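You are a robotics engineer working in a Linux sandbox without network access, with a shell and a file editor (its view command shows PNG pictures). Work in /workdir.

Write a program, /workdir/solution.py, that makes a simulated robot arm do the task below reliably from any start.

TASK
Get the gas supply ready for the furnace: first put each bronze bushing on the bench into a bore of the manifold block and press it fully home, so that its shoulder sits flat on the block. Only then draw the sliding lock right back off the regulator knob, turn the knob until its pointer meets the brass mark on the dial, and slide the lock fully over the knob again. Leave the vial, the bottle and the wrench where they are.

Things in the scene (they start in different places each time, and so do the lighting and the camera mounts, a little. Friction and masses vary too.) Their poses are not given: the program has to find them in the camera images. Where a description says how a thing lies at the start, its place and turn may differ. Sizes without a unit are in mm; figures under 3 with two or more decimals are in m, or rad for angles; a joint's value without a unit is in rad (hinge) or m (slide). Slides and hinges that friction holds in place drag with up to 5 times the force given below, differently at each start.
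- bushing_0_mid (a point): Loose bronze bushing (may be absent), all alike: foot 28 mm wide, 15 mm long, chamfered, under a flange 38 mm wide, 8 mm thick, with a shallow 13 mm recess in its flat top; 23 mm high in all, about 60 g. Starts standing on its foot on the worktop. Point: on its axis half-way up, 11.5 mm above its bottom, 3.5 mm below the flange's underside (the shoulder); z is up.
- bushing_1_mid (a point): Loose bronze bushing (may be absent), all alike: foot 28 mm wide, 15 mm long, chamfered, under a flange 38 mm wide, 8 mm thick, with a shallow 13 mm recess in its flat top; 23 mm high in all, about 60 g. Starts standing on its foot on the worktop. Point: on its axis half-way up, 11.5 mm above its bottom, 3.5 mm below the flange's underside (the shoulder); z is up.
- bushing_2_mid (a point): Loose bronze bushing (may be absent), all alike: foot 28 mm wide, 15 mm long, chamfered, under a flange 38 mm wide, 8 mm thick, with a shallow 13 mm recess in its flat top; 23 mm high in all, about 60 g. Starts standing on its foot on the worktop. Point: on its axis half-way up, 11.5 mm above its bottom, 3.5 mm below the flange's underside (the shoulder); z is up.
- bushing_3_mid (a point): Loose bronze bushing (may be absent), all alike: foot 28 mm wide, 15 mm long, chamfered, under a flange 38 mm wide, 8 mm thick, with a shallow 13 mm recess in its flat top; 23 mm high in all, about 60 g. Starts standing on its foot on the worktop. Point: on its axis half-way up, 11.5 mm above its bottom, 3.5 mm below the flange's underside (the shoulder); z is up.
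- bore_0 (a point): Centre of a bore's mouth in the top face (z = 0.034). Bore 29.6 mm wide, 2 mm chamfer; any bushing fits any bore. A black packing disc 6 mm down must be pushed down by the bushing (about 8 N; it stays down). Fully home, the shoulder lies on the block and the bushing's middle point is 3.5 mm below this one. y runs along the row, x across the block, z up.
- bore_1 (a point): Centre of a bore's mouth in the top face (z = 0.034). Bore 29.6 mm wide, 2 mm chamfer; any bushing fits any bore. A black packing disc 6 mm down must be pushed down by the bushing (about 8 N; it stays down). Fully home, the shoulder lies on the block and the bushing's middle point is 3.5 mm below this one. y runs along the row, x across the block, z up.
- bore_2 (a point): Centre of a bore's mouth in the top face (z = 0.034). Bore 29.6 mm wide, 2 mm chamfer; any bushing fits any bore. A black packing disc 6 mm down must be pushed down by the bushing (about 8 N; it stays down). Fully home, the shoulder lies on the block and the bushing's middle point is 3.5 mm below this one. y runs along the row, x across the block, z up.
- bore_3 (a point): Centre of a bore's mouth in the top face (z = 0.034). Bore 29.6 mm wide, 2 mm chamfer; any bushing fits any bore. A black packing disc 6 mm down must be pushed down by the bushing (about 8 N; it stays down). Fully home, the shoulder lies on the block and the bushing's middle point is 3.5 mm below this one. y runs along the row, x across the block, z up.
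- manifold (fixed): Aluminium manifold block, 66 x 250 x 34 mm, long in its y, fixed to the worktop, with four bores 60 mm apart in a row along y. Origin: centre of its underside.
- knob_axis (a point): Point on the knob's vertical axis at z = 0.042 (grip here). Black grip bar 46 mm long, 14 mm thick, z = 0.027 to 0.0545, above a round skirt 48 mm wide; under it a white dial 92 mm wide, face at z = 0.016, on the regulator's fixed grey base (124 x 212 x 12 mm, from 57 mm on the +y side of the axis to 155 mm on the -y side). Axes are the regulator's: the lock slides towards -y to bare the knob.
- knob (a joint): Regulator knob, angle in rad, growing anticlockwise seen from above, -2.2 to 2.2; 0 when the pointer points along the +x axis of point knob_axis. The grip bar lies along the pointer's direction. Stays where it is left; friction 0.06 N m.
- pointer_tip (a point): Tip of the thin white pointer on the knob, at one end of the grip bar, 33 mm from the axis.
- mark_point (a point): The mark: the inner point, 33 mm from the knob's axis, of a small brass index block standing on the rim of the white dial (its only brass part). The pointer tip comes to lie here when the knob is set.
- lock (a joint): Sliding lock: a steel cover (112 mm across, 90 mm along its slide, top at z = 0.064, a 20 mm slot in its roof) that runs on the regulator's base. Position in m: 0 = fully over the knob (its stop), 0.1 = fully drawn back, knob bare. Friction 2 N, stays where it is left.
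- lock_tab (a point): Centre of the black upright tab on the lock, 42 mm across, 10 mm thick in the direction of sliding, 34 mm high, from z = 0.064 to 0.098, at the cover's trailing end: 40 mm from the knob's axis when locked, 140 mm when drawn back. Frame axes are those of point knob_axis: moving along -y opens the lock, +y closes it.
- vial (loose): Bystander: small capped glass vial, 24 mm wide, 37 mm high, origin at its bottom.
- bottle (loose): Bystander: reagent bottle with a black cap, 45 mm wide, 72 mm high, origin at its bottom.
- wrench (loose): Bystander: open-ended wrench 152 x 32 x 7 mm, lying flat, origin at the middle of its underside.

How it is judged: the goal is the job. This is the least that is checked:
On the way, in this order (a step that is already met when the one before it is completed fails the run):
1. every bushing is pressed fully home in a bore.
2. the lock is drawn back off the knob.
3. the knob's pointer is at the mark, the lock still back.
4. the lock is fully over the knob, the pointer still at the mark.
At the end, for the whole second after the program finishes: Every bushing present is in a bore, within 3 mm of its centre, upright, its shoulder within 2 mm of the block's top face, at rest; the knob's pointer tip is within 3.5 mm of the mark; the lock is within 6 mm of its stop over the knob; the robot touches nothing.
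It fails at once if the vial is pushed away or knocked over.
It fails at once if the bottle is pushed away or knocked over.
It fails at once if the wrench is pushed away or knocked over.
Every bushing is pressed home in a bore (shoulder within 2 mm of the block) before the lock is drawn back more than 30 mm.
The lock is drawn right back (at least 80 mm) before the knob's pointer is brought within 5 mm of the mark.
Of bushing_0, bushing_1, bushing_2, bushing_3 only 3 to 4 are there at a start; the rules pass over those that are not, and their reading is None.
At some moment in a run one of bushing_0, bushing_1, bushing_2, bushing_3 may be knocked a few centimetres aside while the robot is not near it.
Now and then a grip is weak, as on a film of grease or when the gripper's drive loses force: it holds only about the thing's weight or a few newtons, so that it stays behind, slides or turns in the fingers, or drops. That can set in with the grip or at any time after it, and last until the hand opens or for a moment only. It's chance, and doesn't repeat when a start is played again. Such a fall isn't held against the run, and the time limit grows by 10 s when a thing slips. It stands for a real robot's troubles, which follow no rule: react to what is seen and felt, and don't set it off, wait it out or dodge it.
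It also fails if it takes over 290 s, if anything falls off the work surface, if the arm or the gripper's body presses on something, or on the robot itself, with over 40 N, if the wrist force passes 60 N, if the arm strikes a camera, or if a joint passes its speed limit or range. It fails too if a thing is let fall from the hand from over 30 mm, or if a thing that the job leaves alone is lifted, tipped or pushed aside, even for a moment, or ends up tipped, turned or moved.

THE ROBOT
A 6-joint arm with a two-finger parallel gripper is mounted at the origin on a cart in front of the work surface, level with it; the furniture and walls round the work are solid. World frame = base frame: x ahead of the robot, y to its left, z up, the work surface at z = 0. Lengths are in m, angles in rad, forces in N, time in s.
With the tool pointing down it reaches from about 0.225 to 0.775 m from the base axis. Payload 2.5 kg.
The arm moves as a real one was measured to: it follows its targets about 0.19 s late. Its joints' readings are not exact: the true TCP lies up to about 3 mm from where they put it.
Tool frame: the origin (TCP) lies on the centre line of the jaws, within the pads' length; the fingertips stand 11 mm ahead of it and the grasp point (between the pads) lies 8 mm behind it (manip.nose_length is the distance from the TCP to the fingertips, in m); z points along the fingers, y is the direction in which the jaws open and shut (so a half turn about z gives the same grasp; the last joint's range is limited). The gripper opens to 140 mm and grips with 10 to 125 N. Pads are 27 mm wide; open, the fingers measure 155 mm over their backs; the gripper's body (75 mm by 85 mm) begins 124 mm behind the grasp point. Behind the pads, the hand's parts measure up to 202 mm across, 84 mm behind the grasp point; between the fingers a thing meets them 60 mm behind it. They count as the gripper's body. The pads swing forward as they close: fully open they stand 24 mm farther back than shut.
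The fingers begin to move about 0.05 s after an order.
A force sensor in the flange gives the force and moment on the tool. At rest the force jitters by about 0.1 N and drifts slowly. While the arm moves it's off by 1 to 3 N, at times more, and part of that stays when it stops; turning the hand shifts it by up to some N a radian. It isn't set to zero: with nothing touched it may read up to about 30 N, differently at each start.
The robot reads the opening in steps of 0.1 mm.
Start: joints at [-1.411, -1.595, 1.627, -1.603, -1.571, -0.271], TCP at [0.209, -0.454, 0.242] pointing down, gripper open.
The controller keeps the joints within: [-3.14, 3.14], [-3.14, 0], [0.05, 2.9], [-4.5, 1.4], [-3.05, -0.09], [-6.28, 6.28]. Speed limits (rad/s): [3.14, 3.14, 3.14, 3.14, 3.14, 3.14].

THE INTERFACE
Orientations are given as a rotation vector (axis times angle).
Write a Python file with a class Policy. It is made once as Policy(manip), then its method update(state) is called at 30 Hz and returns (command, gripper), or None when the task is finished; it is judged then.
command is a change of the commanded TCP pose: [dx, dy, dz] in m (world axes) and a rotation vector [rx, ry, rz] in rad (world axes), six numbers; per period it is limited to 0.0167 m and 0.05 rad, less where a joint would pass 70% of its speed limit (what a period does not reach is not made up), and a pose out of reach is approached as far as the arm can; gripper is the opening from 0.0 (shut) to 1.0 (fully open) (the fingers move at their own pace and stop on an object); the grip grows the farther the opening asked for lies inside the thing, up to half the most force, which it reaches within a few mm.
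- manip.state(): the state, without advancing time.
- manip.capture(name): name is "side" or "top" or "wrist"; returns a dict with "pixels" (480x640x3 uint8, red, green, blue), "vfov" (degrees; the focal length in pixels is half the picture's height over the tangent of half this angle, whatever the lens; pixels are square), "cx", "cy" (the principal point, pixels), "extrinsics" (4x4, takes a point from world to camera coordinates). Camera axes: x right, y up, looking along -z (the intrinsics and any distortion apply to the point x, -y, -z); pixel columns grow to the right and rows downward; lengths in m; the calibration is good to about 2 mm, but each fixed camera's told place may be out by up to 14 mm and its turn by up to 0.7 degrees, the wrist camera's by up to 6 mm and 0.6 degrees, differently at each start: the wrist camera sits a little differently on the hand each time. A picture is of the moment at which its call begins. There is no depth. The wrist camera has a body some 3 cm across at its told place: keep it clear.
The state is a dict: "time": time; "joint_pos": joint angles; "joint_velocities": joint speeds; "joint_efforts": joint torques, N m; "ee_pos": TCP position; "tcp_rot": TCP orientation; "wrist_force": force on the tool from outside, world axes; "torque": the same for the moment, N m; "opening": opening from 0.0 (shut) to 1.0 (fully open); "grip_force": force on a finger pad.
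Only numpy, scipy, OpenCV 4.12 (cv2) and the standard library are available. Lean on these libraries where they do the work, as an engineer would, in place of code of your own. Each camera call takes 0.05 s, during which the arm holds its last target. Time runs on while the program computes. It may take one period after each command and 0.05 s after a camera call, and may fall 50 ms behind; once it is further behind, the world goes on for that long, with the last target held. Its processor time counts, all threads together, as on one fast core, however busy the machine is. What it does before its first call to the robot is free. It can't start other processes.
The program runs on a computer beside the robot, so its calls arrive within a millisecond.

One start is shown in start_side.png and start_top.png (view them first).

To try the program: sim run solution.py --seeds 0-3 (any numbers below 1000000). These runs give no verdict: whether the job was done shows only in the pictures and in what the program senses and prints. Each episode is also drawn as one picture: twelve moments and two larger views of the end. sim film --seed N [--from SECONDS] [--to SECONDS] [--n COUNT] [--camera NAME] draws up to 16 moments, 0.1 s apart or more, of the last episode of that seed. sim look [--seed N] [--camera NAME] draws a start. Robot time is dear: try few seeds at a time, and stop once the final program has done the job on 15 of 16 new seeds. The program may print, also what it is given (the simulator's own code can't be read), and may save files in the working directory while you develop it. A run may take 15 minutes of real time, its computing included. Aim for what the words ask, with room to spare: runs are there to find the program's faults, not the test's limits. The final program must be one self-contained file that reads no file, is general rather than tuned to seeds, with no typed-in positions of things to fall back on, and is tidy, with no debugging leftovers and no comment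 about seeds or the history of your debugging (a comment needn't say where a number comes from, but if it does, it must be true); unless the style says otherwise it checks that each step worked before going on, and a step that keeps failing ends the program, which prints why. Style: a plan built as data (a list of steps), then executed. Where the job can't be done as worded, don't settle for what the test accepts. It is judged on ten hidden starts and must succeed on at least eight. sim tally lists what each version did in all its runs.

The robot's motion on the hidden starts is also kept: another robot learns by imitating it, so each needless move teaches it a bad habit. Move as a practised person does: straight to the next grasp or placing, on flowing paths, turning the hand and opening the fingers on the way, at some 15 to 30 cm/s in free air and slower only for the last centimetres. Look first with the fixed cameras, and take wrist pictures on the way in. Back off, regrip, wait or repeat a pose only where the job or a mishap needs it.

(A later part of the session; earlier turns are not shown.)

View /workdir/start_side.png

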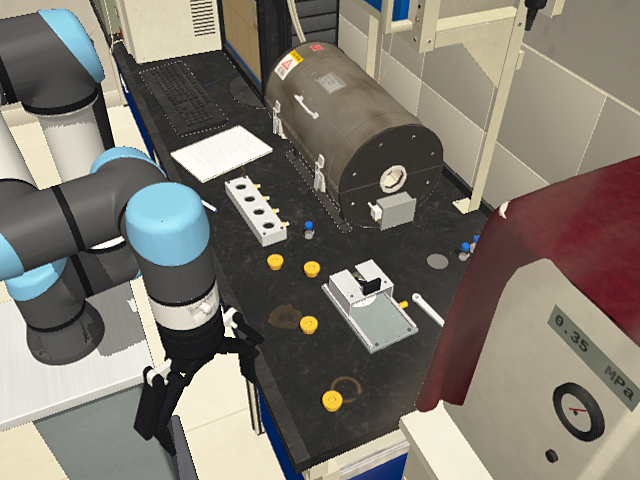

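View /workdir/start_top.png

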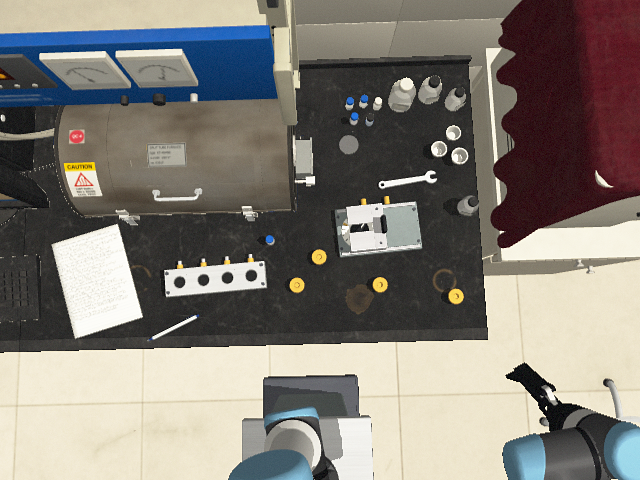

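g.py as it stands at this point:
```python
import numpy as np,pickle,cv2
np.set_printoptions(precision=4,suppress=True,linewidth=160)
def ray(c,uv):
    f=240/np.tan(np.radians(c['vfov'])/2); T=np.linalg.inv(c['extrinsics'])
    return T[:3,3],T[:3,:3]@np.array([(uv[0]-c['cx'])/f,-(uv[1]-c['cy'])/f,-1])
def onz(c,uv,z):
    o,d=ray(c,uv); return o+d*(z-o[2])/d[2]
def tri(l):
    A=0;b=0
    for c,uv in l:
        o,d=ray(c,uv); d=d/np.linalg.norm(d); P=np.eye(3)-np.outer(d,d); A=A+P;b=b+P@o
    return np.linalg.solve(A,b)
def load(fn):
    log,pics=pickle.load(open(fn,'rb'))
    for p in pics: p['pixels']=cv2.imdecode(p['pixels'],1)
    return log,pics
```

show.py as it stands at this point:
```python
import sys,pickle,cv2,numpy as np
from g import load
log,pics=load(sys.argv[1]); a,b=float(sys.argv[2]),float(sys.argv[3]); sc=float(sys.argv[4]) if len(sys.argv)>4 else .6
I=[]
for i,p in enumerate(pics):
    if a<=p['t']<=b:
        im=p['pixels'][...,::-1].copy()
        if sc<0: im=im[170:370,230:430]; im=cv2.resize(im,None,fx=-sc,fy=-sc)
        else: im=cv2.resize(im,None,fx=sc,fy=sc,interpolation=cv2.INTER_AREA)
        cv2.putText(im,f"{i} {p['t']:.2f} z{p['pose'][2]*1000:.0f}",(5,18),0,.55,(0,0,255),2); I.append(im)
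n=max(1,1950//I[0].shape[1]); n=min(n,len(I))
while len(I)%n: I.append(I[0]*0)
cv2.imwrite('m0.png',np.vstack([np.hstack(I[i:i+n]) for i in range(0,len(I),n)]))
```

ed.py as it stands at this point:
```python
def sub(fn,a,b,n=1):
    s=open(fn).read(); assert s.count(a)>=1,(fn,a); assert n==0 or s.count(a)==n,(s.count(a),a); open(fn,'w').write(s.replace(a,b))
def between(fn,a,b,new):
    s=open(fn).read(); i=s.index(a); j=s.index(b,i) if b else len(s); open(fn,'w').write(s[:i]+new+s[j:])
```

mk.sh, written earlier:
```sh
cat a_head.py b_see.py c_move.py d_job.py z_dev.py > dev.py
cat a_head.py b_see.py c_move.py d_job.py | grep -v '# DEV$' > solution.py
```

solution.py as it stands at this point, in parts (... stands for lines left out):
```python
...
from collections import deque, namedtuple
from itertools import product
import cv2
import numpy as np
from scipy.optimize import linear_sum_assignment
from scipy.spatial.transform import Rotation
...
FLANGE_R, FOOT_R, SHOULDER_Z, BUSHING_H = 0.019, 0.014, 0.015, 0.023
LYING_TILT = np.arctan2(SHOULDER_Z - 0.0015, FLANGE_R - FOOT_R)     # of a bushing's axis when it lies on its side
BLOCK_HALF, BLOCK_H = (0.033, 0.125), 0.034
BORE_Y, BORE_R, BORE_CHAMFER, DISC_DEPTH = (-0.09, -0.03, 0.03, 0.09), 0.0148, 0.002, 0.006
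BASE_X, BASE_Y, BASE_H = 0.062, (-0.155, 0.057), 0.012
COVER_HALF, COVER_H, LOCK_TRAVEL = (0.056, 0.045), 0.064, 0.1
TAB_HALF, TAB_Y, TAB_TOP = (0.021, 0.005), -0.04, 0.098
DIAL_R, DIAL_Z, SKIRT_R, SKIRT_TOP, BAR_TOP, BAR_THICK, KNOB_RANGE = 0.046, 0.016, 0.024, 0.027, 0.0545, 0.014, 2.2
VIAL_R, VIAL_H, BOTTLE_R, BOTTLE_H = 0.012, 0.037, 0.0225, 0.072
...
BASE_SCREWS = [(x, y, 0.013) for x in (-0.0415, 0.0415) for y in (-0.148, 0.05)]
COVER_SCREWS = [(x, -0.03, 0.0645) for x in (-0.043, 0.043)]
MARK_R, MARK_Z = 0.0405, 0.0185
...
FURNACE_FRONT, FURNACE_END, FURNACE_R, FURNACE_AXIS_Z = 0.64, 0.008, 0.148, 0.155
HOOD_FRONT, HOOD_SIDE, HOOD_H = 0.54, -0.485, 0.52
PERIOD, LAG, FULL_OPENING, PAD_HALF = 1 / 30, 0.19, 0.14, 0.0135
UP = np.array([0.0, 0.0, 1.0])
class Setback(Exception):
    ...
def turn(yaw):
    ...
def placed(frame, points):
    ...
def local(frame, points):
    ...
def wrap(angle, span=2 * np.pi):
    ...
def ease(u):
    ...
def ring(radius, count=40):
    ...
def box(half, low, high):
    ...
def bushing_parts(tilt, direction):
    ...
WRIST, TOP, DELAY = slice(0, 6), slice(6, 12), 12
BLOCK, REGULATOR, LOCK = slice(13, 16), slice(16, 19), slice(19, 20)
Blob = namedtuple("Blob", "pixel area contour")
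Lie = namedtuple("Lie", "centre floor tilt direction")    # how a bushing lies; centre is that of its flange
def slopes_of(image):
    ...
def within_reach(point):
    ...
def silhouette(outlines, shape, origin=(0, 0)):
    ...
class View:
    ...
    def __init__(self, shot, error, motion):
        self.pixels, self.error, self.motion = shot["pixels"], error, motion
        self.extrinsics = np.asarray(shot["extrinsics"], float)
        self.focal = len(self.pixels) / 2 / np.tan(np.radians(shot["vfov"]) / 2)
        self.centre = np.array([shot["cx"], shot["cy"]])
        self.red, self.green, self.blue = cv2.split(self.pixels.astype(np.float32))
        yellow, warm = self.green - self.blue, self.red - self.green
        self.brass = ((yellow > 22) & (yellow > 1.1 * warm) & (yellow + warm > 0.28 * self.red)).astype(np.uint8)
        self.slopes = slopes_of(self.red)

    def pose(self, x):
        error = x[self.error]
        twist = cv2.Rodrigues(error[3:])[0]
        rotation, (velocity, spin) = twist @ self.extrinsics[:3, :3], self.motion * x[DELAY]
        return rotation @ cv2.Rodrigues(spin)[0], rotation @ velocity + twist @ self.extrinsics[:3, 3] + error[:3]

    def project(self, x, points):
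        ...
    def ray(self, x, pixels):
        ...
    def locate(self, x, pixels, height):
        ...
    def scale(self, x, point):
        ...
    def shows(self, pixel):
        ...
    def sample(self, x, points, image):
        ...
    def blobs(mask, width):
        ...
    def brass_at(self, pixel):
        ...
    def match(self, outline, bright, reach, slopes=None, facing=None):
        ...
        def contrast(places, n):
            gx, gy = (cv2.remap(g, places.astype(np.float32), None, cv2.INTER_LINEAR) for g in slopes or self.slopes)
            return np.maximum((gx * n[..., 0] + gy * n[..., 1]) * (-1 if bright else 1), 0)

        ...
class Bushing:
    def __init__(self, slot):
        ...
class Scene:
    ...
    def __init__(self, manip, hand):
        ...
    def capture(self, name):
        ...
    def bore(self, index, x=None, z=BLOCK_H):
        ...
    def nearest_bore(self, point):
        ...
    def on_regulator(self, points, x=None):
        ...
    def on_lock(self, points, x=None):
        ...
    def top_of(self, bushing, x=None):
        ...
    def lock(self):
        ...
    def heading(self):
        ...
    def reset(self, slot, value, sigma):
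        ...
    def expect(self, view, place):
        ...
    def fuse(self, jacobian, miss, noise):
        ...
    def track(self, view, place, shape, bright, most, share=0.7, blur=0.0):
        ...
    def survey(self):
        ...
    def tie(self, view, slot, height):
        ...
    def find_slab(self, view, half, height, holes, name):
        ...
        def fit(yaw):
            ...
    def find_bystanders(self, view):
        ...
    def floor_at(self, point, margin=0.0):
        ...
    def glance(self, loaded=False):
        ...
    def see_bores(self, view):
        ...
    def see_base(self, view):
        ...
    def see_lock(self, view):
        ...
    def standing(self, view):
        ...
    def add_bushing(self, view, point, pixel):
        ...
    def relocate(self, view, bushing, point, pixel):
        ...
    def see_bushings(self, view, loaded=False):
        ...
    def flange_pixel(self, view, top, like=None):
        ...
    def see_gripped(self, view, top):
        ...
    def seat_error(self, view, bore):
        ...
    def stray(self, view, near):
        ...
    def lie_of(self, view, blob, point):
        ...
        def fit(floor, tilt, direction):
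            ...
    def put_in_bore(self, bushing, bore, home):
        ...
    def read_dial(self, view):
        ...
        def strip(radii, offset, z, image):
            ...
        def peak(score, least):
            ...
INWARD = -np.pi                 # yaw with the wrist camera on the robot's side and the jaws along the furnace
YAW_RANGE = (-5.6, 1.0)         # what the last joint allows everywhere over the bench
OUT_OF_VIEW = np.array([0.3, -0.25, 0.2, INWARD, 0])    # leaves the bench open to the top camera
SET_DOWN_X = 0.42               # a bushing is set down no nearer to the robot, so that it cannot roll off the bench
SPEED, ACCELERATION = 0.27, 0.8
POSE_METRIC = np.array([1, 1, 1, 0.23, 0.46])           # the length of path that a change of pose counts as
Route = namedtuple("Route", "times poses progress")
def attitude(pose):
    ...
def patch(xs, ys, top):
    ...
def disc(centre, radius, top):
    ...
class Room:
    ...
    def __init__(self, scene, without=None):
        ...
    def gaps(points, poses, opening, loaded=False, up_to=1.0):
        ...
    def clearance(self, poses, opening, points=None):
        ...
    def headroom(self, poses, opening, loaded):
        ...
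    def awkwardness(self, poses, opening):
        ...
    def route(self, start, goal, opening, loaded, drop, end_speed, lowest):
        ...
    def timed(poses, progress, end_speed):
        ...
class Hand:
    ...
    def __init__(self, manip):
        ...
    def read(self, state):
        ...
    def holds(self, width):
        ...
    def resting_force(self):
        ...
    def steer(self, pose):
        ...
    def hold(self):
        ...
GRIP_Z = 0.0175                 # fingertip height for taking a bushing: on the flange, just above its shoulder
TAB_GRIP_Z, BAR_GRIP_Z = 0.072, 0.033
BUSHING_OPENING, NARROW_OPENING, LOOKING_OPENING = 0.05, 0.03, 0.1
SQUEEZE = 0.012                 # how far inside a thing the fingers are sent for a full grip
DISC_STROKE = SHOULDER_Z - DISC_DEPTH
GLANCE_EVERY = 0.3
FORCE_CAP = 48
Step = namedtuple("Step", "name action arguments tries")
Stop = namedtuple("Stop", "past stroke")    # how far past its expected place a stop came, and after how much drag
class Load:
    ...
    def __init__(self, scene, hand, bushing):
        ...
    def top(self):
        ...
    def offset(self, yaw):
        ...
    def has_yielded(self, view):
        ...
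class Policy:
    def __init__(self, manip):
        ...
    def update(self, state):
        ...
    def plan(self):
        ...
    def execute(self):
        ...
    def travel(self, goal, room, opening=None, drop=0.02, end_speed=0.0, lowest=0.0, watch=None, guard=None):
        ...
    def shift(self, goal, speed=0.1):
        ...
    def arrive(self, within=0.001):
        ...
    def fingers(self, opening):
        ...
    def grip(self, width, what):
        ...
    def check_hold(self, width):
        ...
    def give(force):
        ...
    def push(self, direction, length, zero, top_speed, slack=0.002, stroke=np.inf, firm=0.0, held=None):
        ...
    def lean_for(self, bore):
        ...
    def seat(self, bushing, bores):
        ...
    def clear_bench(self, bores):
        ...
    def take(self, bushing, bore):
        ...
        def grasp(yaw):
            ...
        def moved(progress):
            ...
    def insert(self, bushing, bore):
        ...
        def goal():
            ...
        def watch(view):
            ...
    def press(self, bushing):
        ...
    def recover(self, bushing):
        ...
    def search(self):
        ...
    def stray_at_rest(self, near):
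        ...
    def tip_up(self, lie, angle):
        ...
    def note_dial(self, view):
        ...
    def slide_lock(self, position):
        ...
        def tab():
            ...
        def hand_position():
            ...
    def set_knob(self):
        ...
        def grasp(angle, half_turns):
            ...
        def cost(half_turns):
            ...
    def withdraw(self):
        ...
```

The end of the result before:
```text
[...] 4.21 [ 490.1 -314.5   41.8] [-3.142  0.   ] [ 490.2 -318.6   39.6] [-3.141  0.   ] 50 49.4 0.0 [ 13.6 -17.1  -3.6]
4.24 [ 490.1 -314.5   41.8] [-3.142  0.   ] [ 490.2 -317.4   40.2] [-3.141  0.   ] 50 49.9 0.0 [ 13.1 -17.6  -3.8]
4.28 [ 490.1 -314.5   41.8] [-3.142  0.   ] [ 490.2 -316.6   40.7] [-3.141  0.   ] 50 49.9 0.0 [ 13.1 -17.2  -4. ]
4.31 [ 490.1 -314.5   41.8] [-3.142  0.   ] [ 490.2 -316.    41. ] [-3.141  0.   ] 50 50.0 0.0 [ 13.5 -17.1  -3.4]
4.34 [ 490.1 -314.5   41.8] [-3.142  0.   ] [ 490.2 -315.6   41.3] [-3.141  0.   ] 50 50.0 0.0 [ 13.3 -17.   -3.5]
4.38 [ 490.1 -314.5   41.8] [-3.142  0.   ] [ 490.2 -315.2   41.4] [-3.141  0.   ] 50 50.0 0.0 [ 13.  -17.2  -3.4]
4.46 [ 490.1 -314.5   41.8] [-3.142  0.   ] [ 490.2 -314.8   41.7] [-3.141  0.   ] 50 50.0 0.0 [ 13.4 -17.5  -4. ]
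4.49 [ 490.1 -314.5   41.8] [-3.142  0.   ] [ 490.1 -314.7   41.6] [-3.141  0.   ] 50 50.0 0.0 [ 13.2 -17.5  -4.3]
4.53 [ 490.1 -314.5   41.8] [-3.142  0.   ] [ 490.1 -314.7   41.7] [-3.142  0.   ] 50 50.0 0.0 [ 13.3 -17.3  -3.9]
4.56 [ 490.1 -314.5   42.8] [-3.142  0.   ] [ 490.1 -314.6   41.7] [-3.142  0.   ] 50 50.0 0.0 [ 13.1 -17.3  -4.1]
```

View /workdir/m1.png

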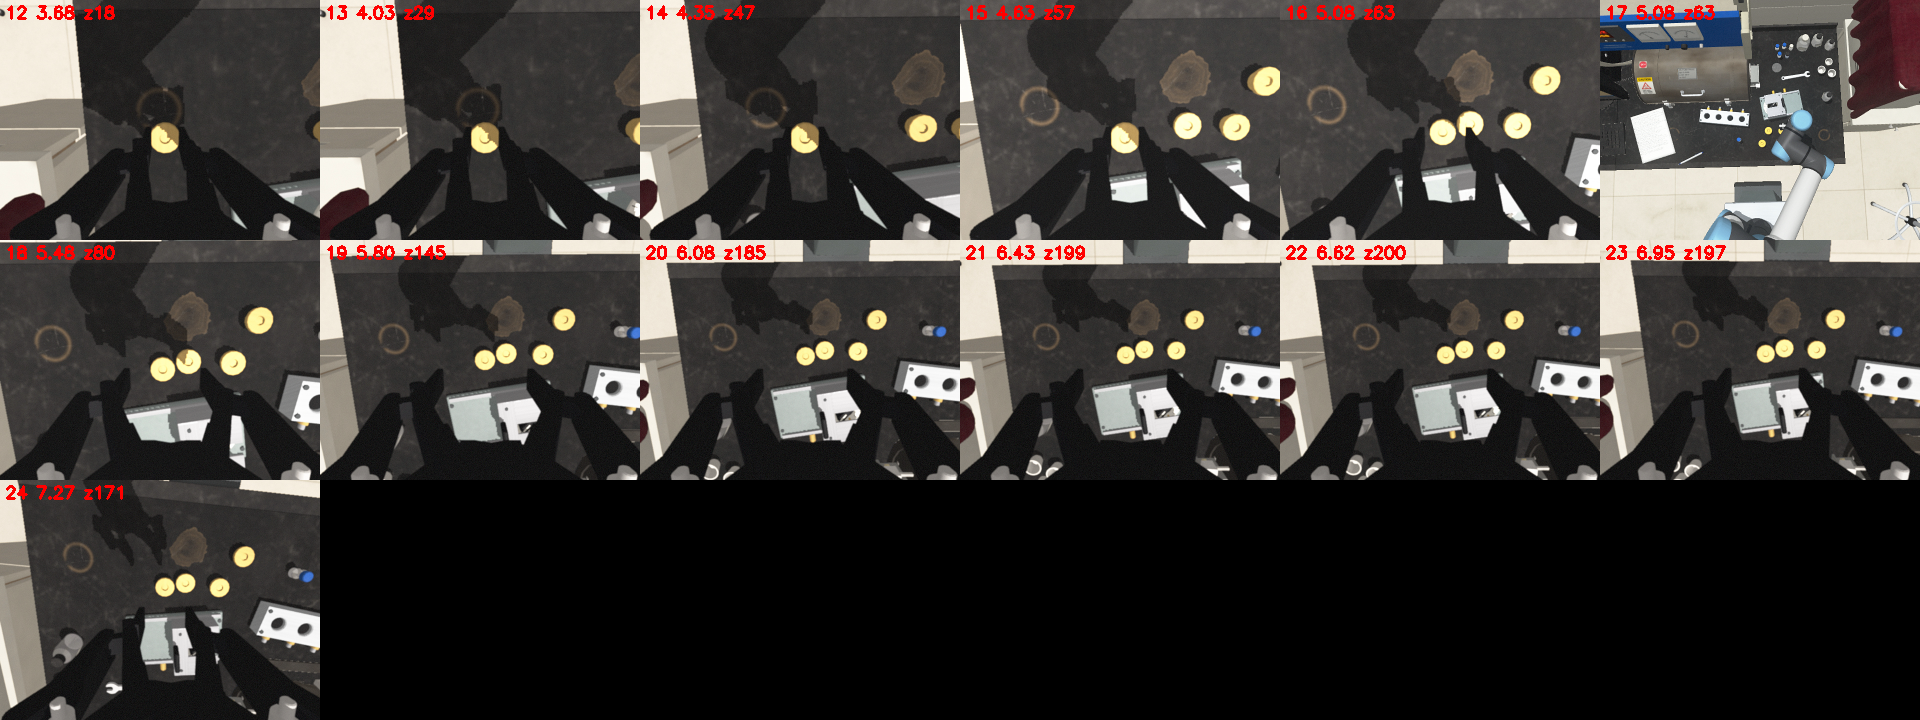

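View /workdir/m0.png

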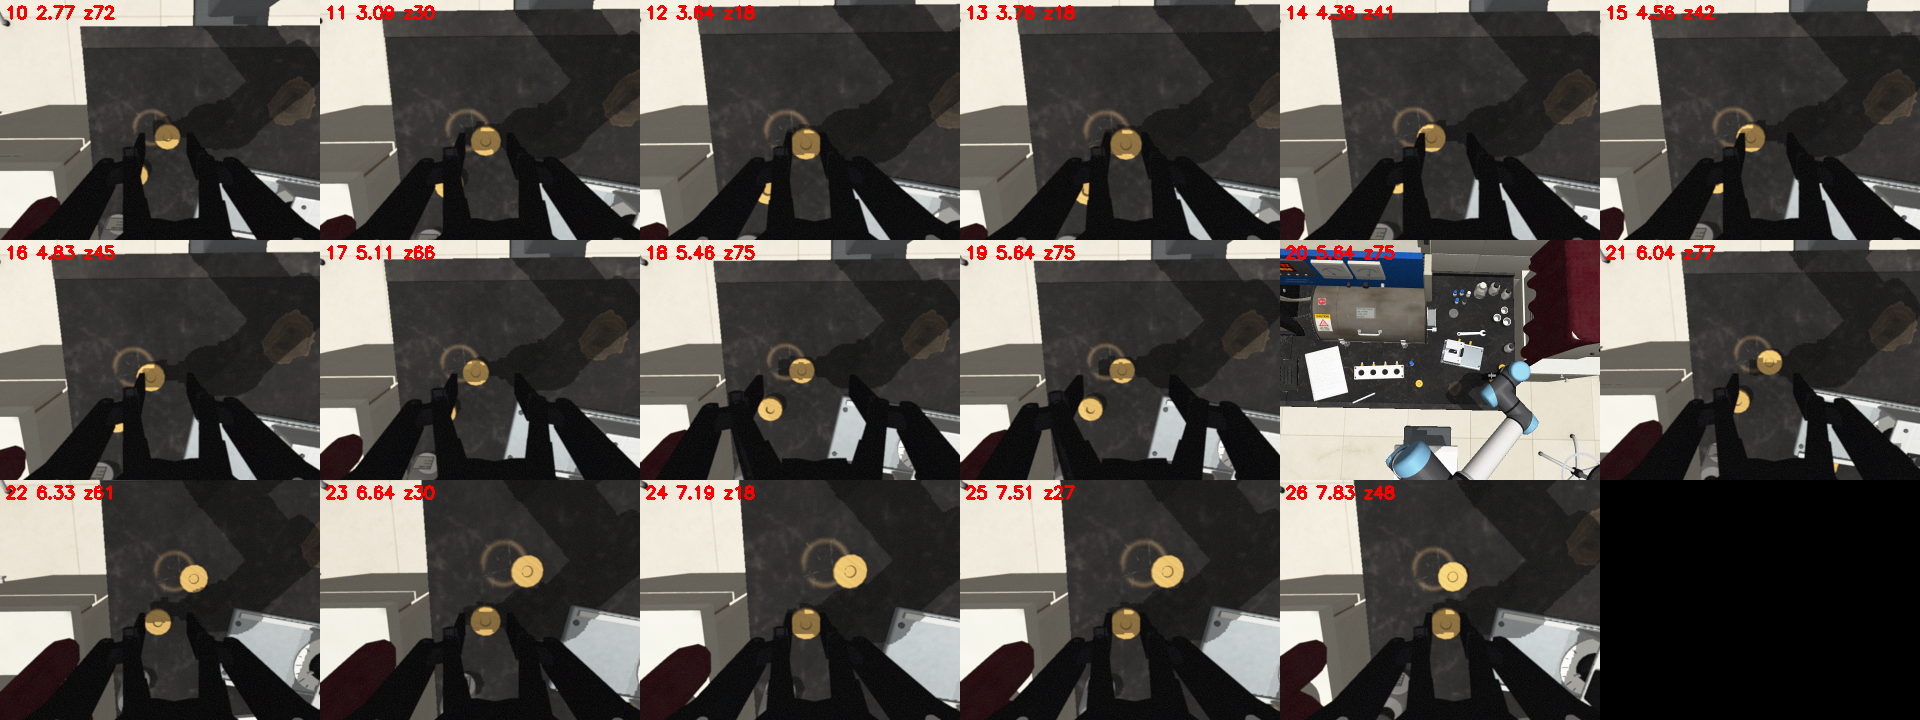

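```bash
cd /workdir; cat > t4.py <<'E'
from g import *
import glob
for fn in sorted(glob.glob('d/run_*.pkl')):
    log,pics=load(fn)
    T=np.array([l[0]['time'] for l in log]); G=np.array([l[0]['grip_force'] for l in log]); O=np.array([l[0]['opening'] for l in log])*140
    C=[]
    for p in pics:
        k=np.argmin(abs(T-p['t']))
        if p['name']=='wrist' and G[k]>50 and O[k]>30:
            C.append(cv2.blur(p['pixels'][262:300,312:345],(3,3)).reshape(-1,3))
    C=np.concatenate(C).astype(int); C=C[C[:,0]>70]; y=C[:,1]-C[:,2]; w=C[:,0]-C[:,1]
    b=C[C[:,0]>np.percentile(C[:,0],95)-3]; b=b[np.argsort(b[:,2])[int(len(b)*.97)]]; d=C[np.argsort(y)[int(len(y)*.02)]]
    D=[p for p in pics if p['name']=='wrist'][1]['pixels'][100:200,350:450].reshape(-1,3)
    print(fn,'palest',b,'least yellow',d,'ratio',np.percentile(y/np.maximum(w,1),2).round(2),'floor',np.median(D,0))
E
python3 t4.py
```

```text
d/run_501455.pkl palest [244 229 138] least yellow [93 75 46] ratio 1.61 floor [238. 233. 223.]
d/run_502165.pkl palest [255 255 251] least yellow [255 255 250] ratio 1.46 floor [233. 229. 206.]
d/run_510107.pkl palest [250 226 146] least yellow [135 112  81] ratio 1.26 floor [241. 232. 219.]
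d/run_510304.pkl palest [255 253 182] least yellow [109  89  53] ratio 1.64 floor [221. 212. 193.]
d/run_510350.pkl palest [251 230 142] least yellow [110  89  53] ratio 1.64 floor [221. 212. 193.]
d/run_514042.pkl palest [254 251 165] least yellow [98 79 45] ratio 1.57 floor [239. 232. 219.]
d/run_532870.pkl palest [250 220 129] least yellow [132 108  71] ratio 1.5 floor [237. 230. 215.]
d/run_533510.pkl palest [251 221 132] least yellow [121  93  55] ratio 1.34 floor [238. 229. 212.]
d/run_547294.pkl palest [255 252 181] least yellow [138 104  64] ratio 1.06 floor [244. 231. 209.]
d/run_558530.pkl palest [252 234 142] least yellow [94 74 42] ratio 1.54 floor [231. 225. 213.]
d/run_558814.pkl palest [250 228 137] least yellow [139 113  64] ratio 1.82 floor [223. 218. 208.]
d/run_567396.pkl palest [251 227 132] least yellow [107  80  45] ratio 1.27 floor [236. 233. 226.]
d/run_567929.pkl palest [251 228 132] least yellow [111  83  47] ratio 1.27 floor [236. 233. 225.]
d/run_572317.pkl palest [254 236 145] least yellow [113  87  51] ratio 1.35 floor [230. 225. 203.]
d/run_578819.pkl palest [230 199 122] least yellow [119 100  60] ratio 1.88 floor [238. 233. 221.]
d/run_581214.pkl palest [241 215 131] least yellow [122 101  61] ratio 1.89 floor [238. 233. 221.]
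d/run_583213.pkl palest [255 254 217] least yellow [255 255 217] ratio 1.63 floor [241. 233. 218.]
d/run_590776.pkl palest [241 214 127] least yellow [102  82  48] ratio 1.8 floor [238. 233. 224.]
d/run_591310.pkl palest [253 237 144] least yellow [134 103  64] ratio 1.22 floor [237. 231. 224.]
```

```bash
cd /workdir; python3 show.py d/run_502165.pkl 25.5 30.7 .6
```

View /workdir/m0.png

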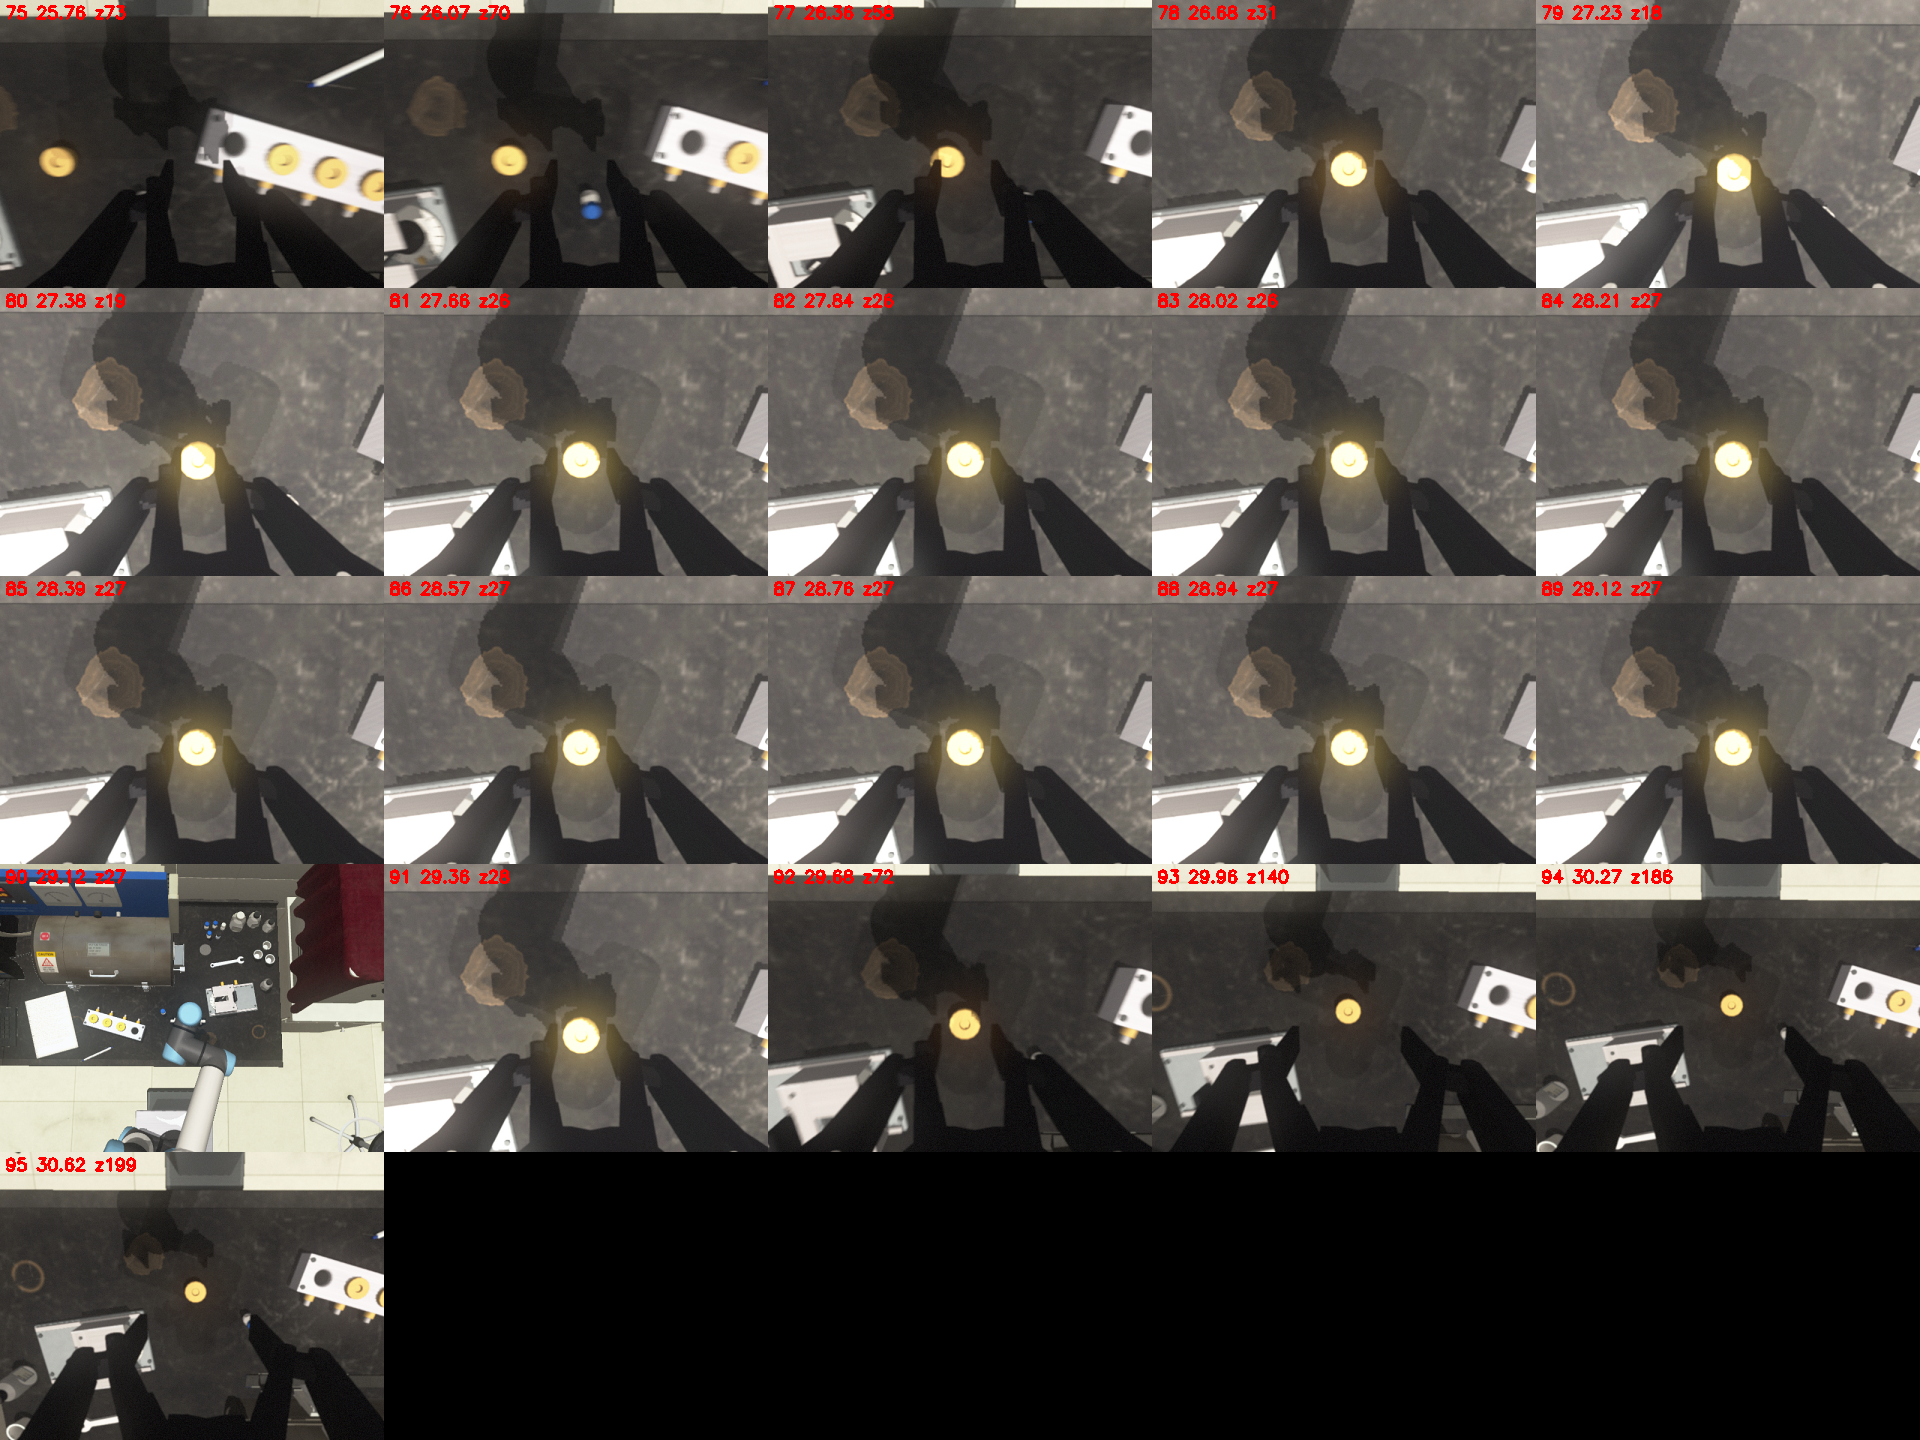

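```bash
cd /workdir; python3 - <<'E'
from ed import *
between('b_see.py',"        yellow, warm = self.green","        self.slopes",'''        self.brass = self.find_brass()
''')
sub('b_see.py',"    def pose(self, x):",'''    def find_brass(self):
        """Mask of bronze and brass, lit or in shade.

        Over the dark bench the camera opens up, until lit bronze is white within a yellow rim and casts a glow.
        """
        yellow, warm = self.green - self.blue, self.red - self.green
        least = 22 + 1.1 * max(np.median(self.green[::8, ::8]) - 60, 0) * (self.error == WRIST)
        mask = (yellow > min(least, 60)) & (yellow > 1.1 * warm) & (yellow + warm > np.minimum(0.28 * self.red, 55))
        rims, _ = cv2.findContours(mask.astype(np.uint8), cv2.RETR_EXTERNAL, cv2.CHAIN_APPROX_SIMPLE)
        enclosed = cv2.drawContours(np.zeros(mask.shape, np.uint8), rims, -1, 1, -1)
        return mask | (enclosed & (self.red > 240))

    def pose(self, x):''')
E
sh mk.sh; cat > t5.py <<'E'
from g import load
exec(open('solution.py').read())
np.set_printoptions(precision=2,suppress=True,linewidth=160)
class H: time=0
O=[]
for fn,idx in (('d/run_502165.pkl',(77,78,79,82,92)),('d/run_583213.pkl',(12,15,16,20)),('d/run_547294.pkl',(20,30,55)),('d/run_510350.pkl',(24,17)),('d/run_578819.pkl',(59,))):
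    log,pics=load(fn)
    for i in idx:
        p=pics[i]; s=Scene(None,H); v=View(p,WRIST,np.zeros((2,3))); x=p['x']; s.x=x if len(x)==28 else np.r_[x[:12],0,x[12:]]
        r=[]
        for b in v.blobs(v.brass,7):
            pt=v.locate(s.x,b.pixel,.023); size=b.area/(np.pi*(.019*v.scale(s.x,pt))**2)
            if size>.4: sh,_,q,g=v.match(v.project(s.x,pt+ring(.019)),True,8); r.append(np.array([size,q,g]))
        print(fn,i,np.median(v.green),r)
        im=p['pixels'][...,::-1].copy(); m=v.brass>0; im[m&~(cv2.erode(v.brass,np.ones((3,3)))>0)]=(255,0,255); O.append(cv2.resize(im[190:370,240:420],(380,380),interpolation=0))
cv2.imwrite('m0.png',np.vstack([np.hstack(O[i:i+5]) for i in (0,5,10)]))
log,pics=load('d/run_502165.pkl'); print(pics[82]['pixels'][285,350:385:2].T, pics[82]['pixels'][305:340:2,328].T)
E
python3 t5.py
```

View /workdir/m0.png

```text
d/run_502165.pkl 77 54.0 [array([ 1.  ,  0.6 , -0.04])]
d/run_502165.pkl 78 83.0 [array([1.06, 0.84, 0.69])]
d/run_502165.pkl 79 114.0 [array([1.02, 0.38, 0.47])]
d/run_502165.pkl 82 99.0 [array([1.07, 0.79, 1.15])]
d/run_502165.pkl 92 51.0 [array([1.13, 0.89, 0.37])]
d/run_583213.pkl 12 50.0 [array([1.03, 0.46, 0.37])]
d/run_583213.pkl 15 65.0 [array([1.41, 0.37, 1.53]), array([1.2 , 0.91, 0.39]), array([1.11, 0.93, 0.74]), array([1.19, 0.69, 0.3 ])]
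d/run_583213.pkl 16 64.0 [array([1.08, 0.85, 0.68]), array([1.13, 0.91, 0.62]), array([0.94, 0.74, 0.66]), array([1.14, 0.83, 0.42])]
d/run_583213.pkl 20 51.0 [array([1.11, 1.  , 0.46]), array([1.14, 0.99, 0.51]), array([1.12, 0.99, 0.47]), array([1.14, 0.99, 0.38])]
d/run_547294.pkl 20 49.0 [array([ 0.93,  0.92, -0.24])]
d/run_547294.pkl 30 51.0 [array([0.45, 0.27, 0.81]), array([1.09, 0.48, 0.66]), array([ 0.7 ,  0.96, -0.01])]
d/run_547294.pkl 55 59.0 []
d/run_510350.pkl 24 40.0 [array([1.16, 0.17, 0.08])]
d/run_510350.pkl 17 51.0 [array([ 1.3 ,  0.89, -0.13]), array([2.06, 0.17, 0.48]), array([1.15, 0.7 , 0.36])]
d/run_578819.pkl 59 77.0 [array([1.  , 0.49, 0.76]), array([1.16, 0.77, 0.41])]
[[255 255 255 251 219 140 139 136 140 134 129 111 106 101  99  96  91  91]
 [255 255 252 222 177 125 124 122 126 120 115  98  93  89  87  83  80  80]
 [241 239 157 124 110  92  92  93  97  91  86  60  55  53  51  51  50  50]] [[255 254 255 255 255 255 144 145 150 145 141 139 133 133 130 125 127 131]
 [255 254 255 255 255 233 125 135 133 130 128 126 119 119 118 112 115 119]
 [237 236 237 237 235 137  90 101 100  98  96  94  91  90  90  86  91  95]]
```

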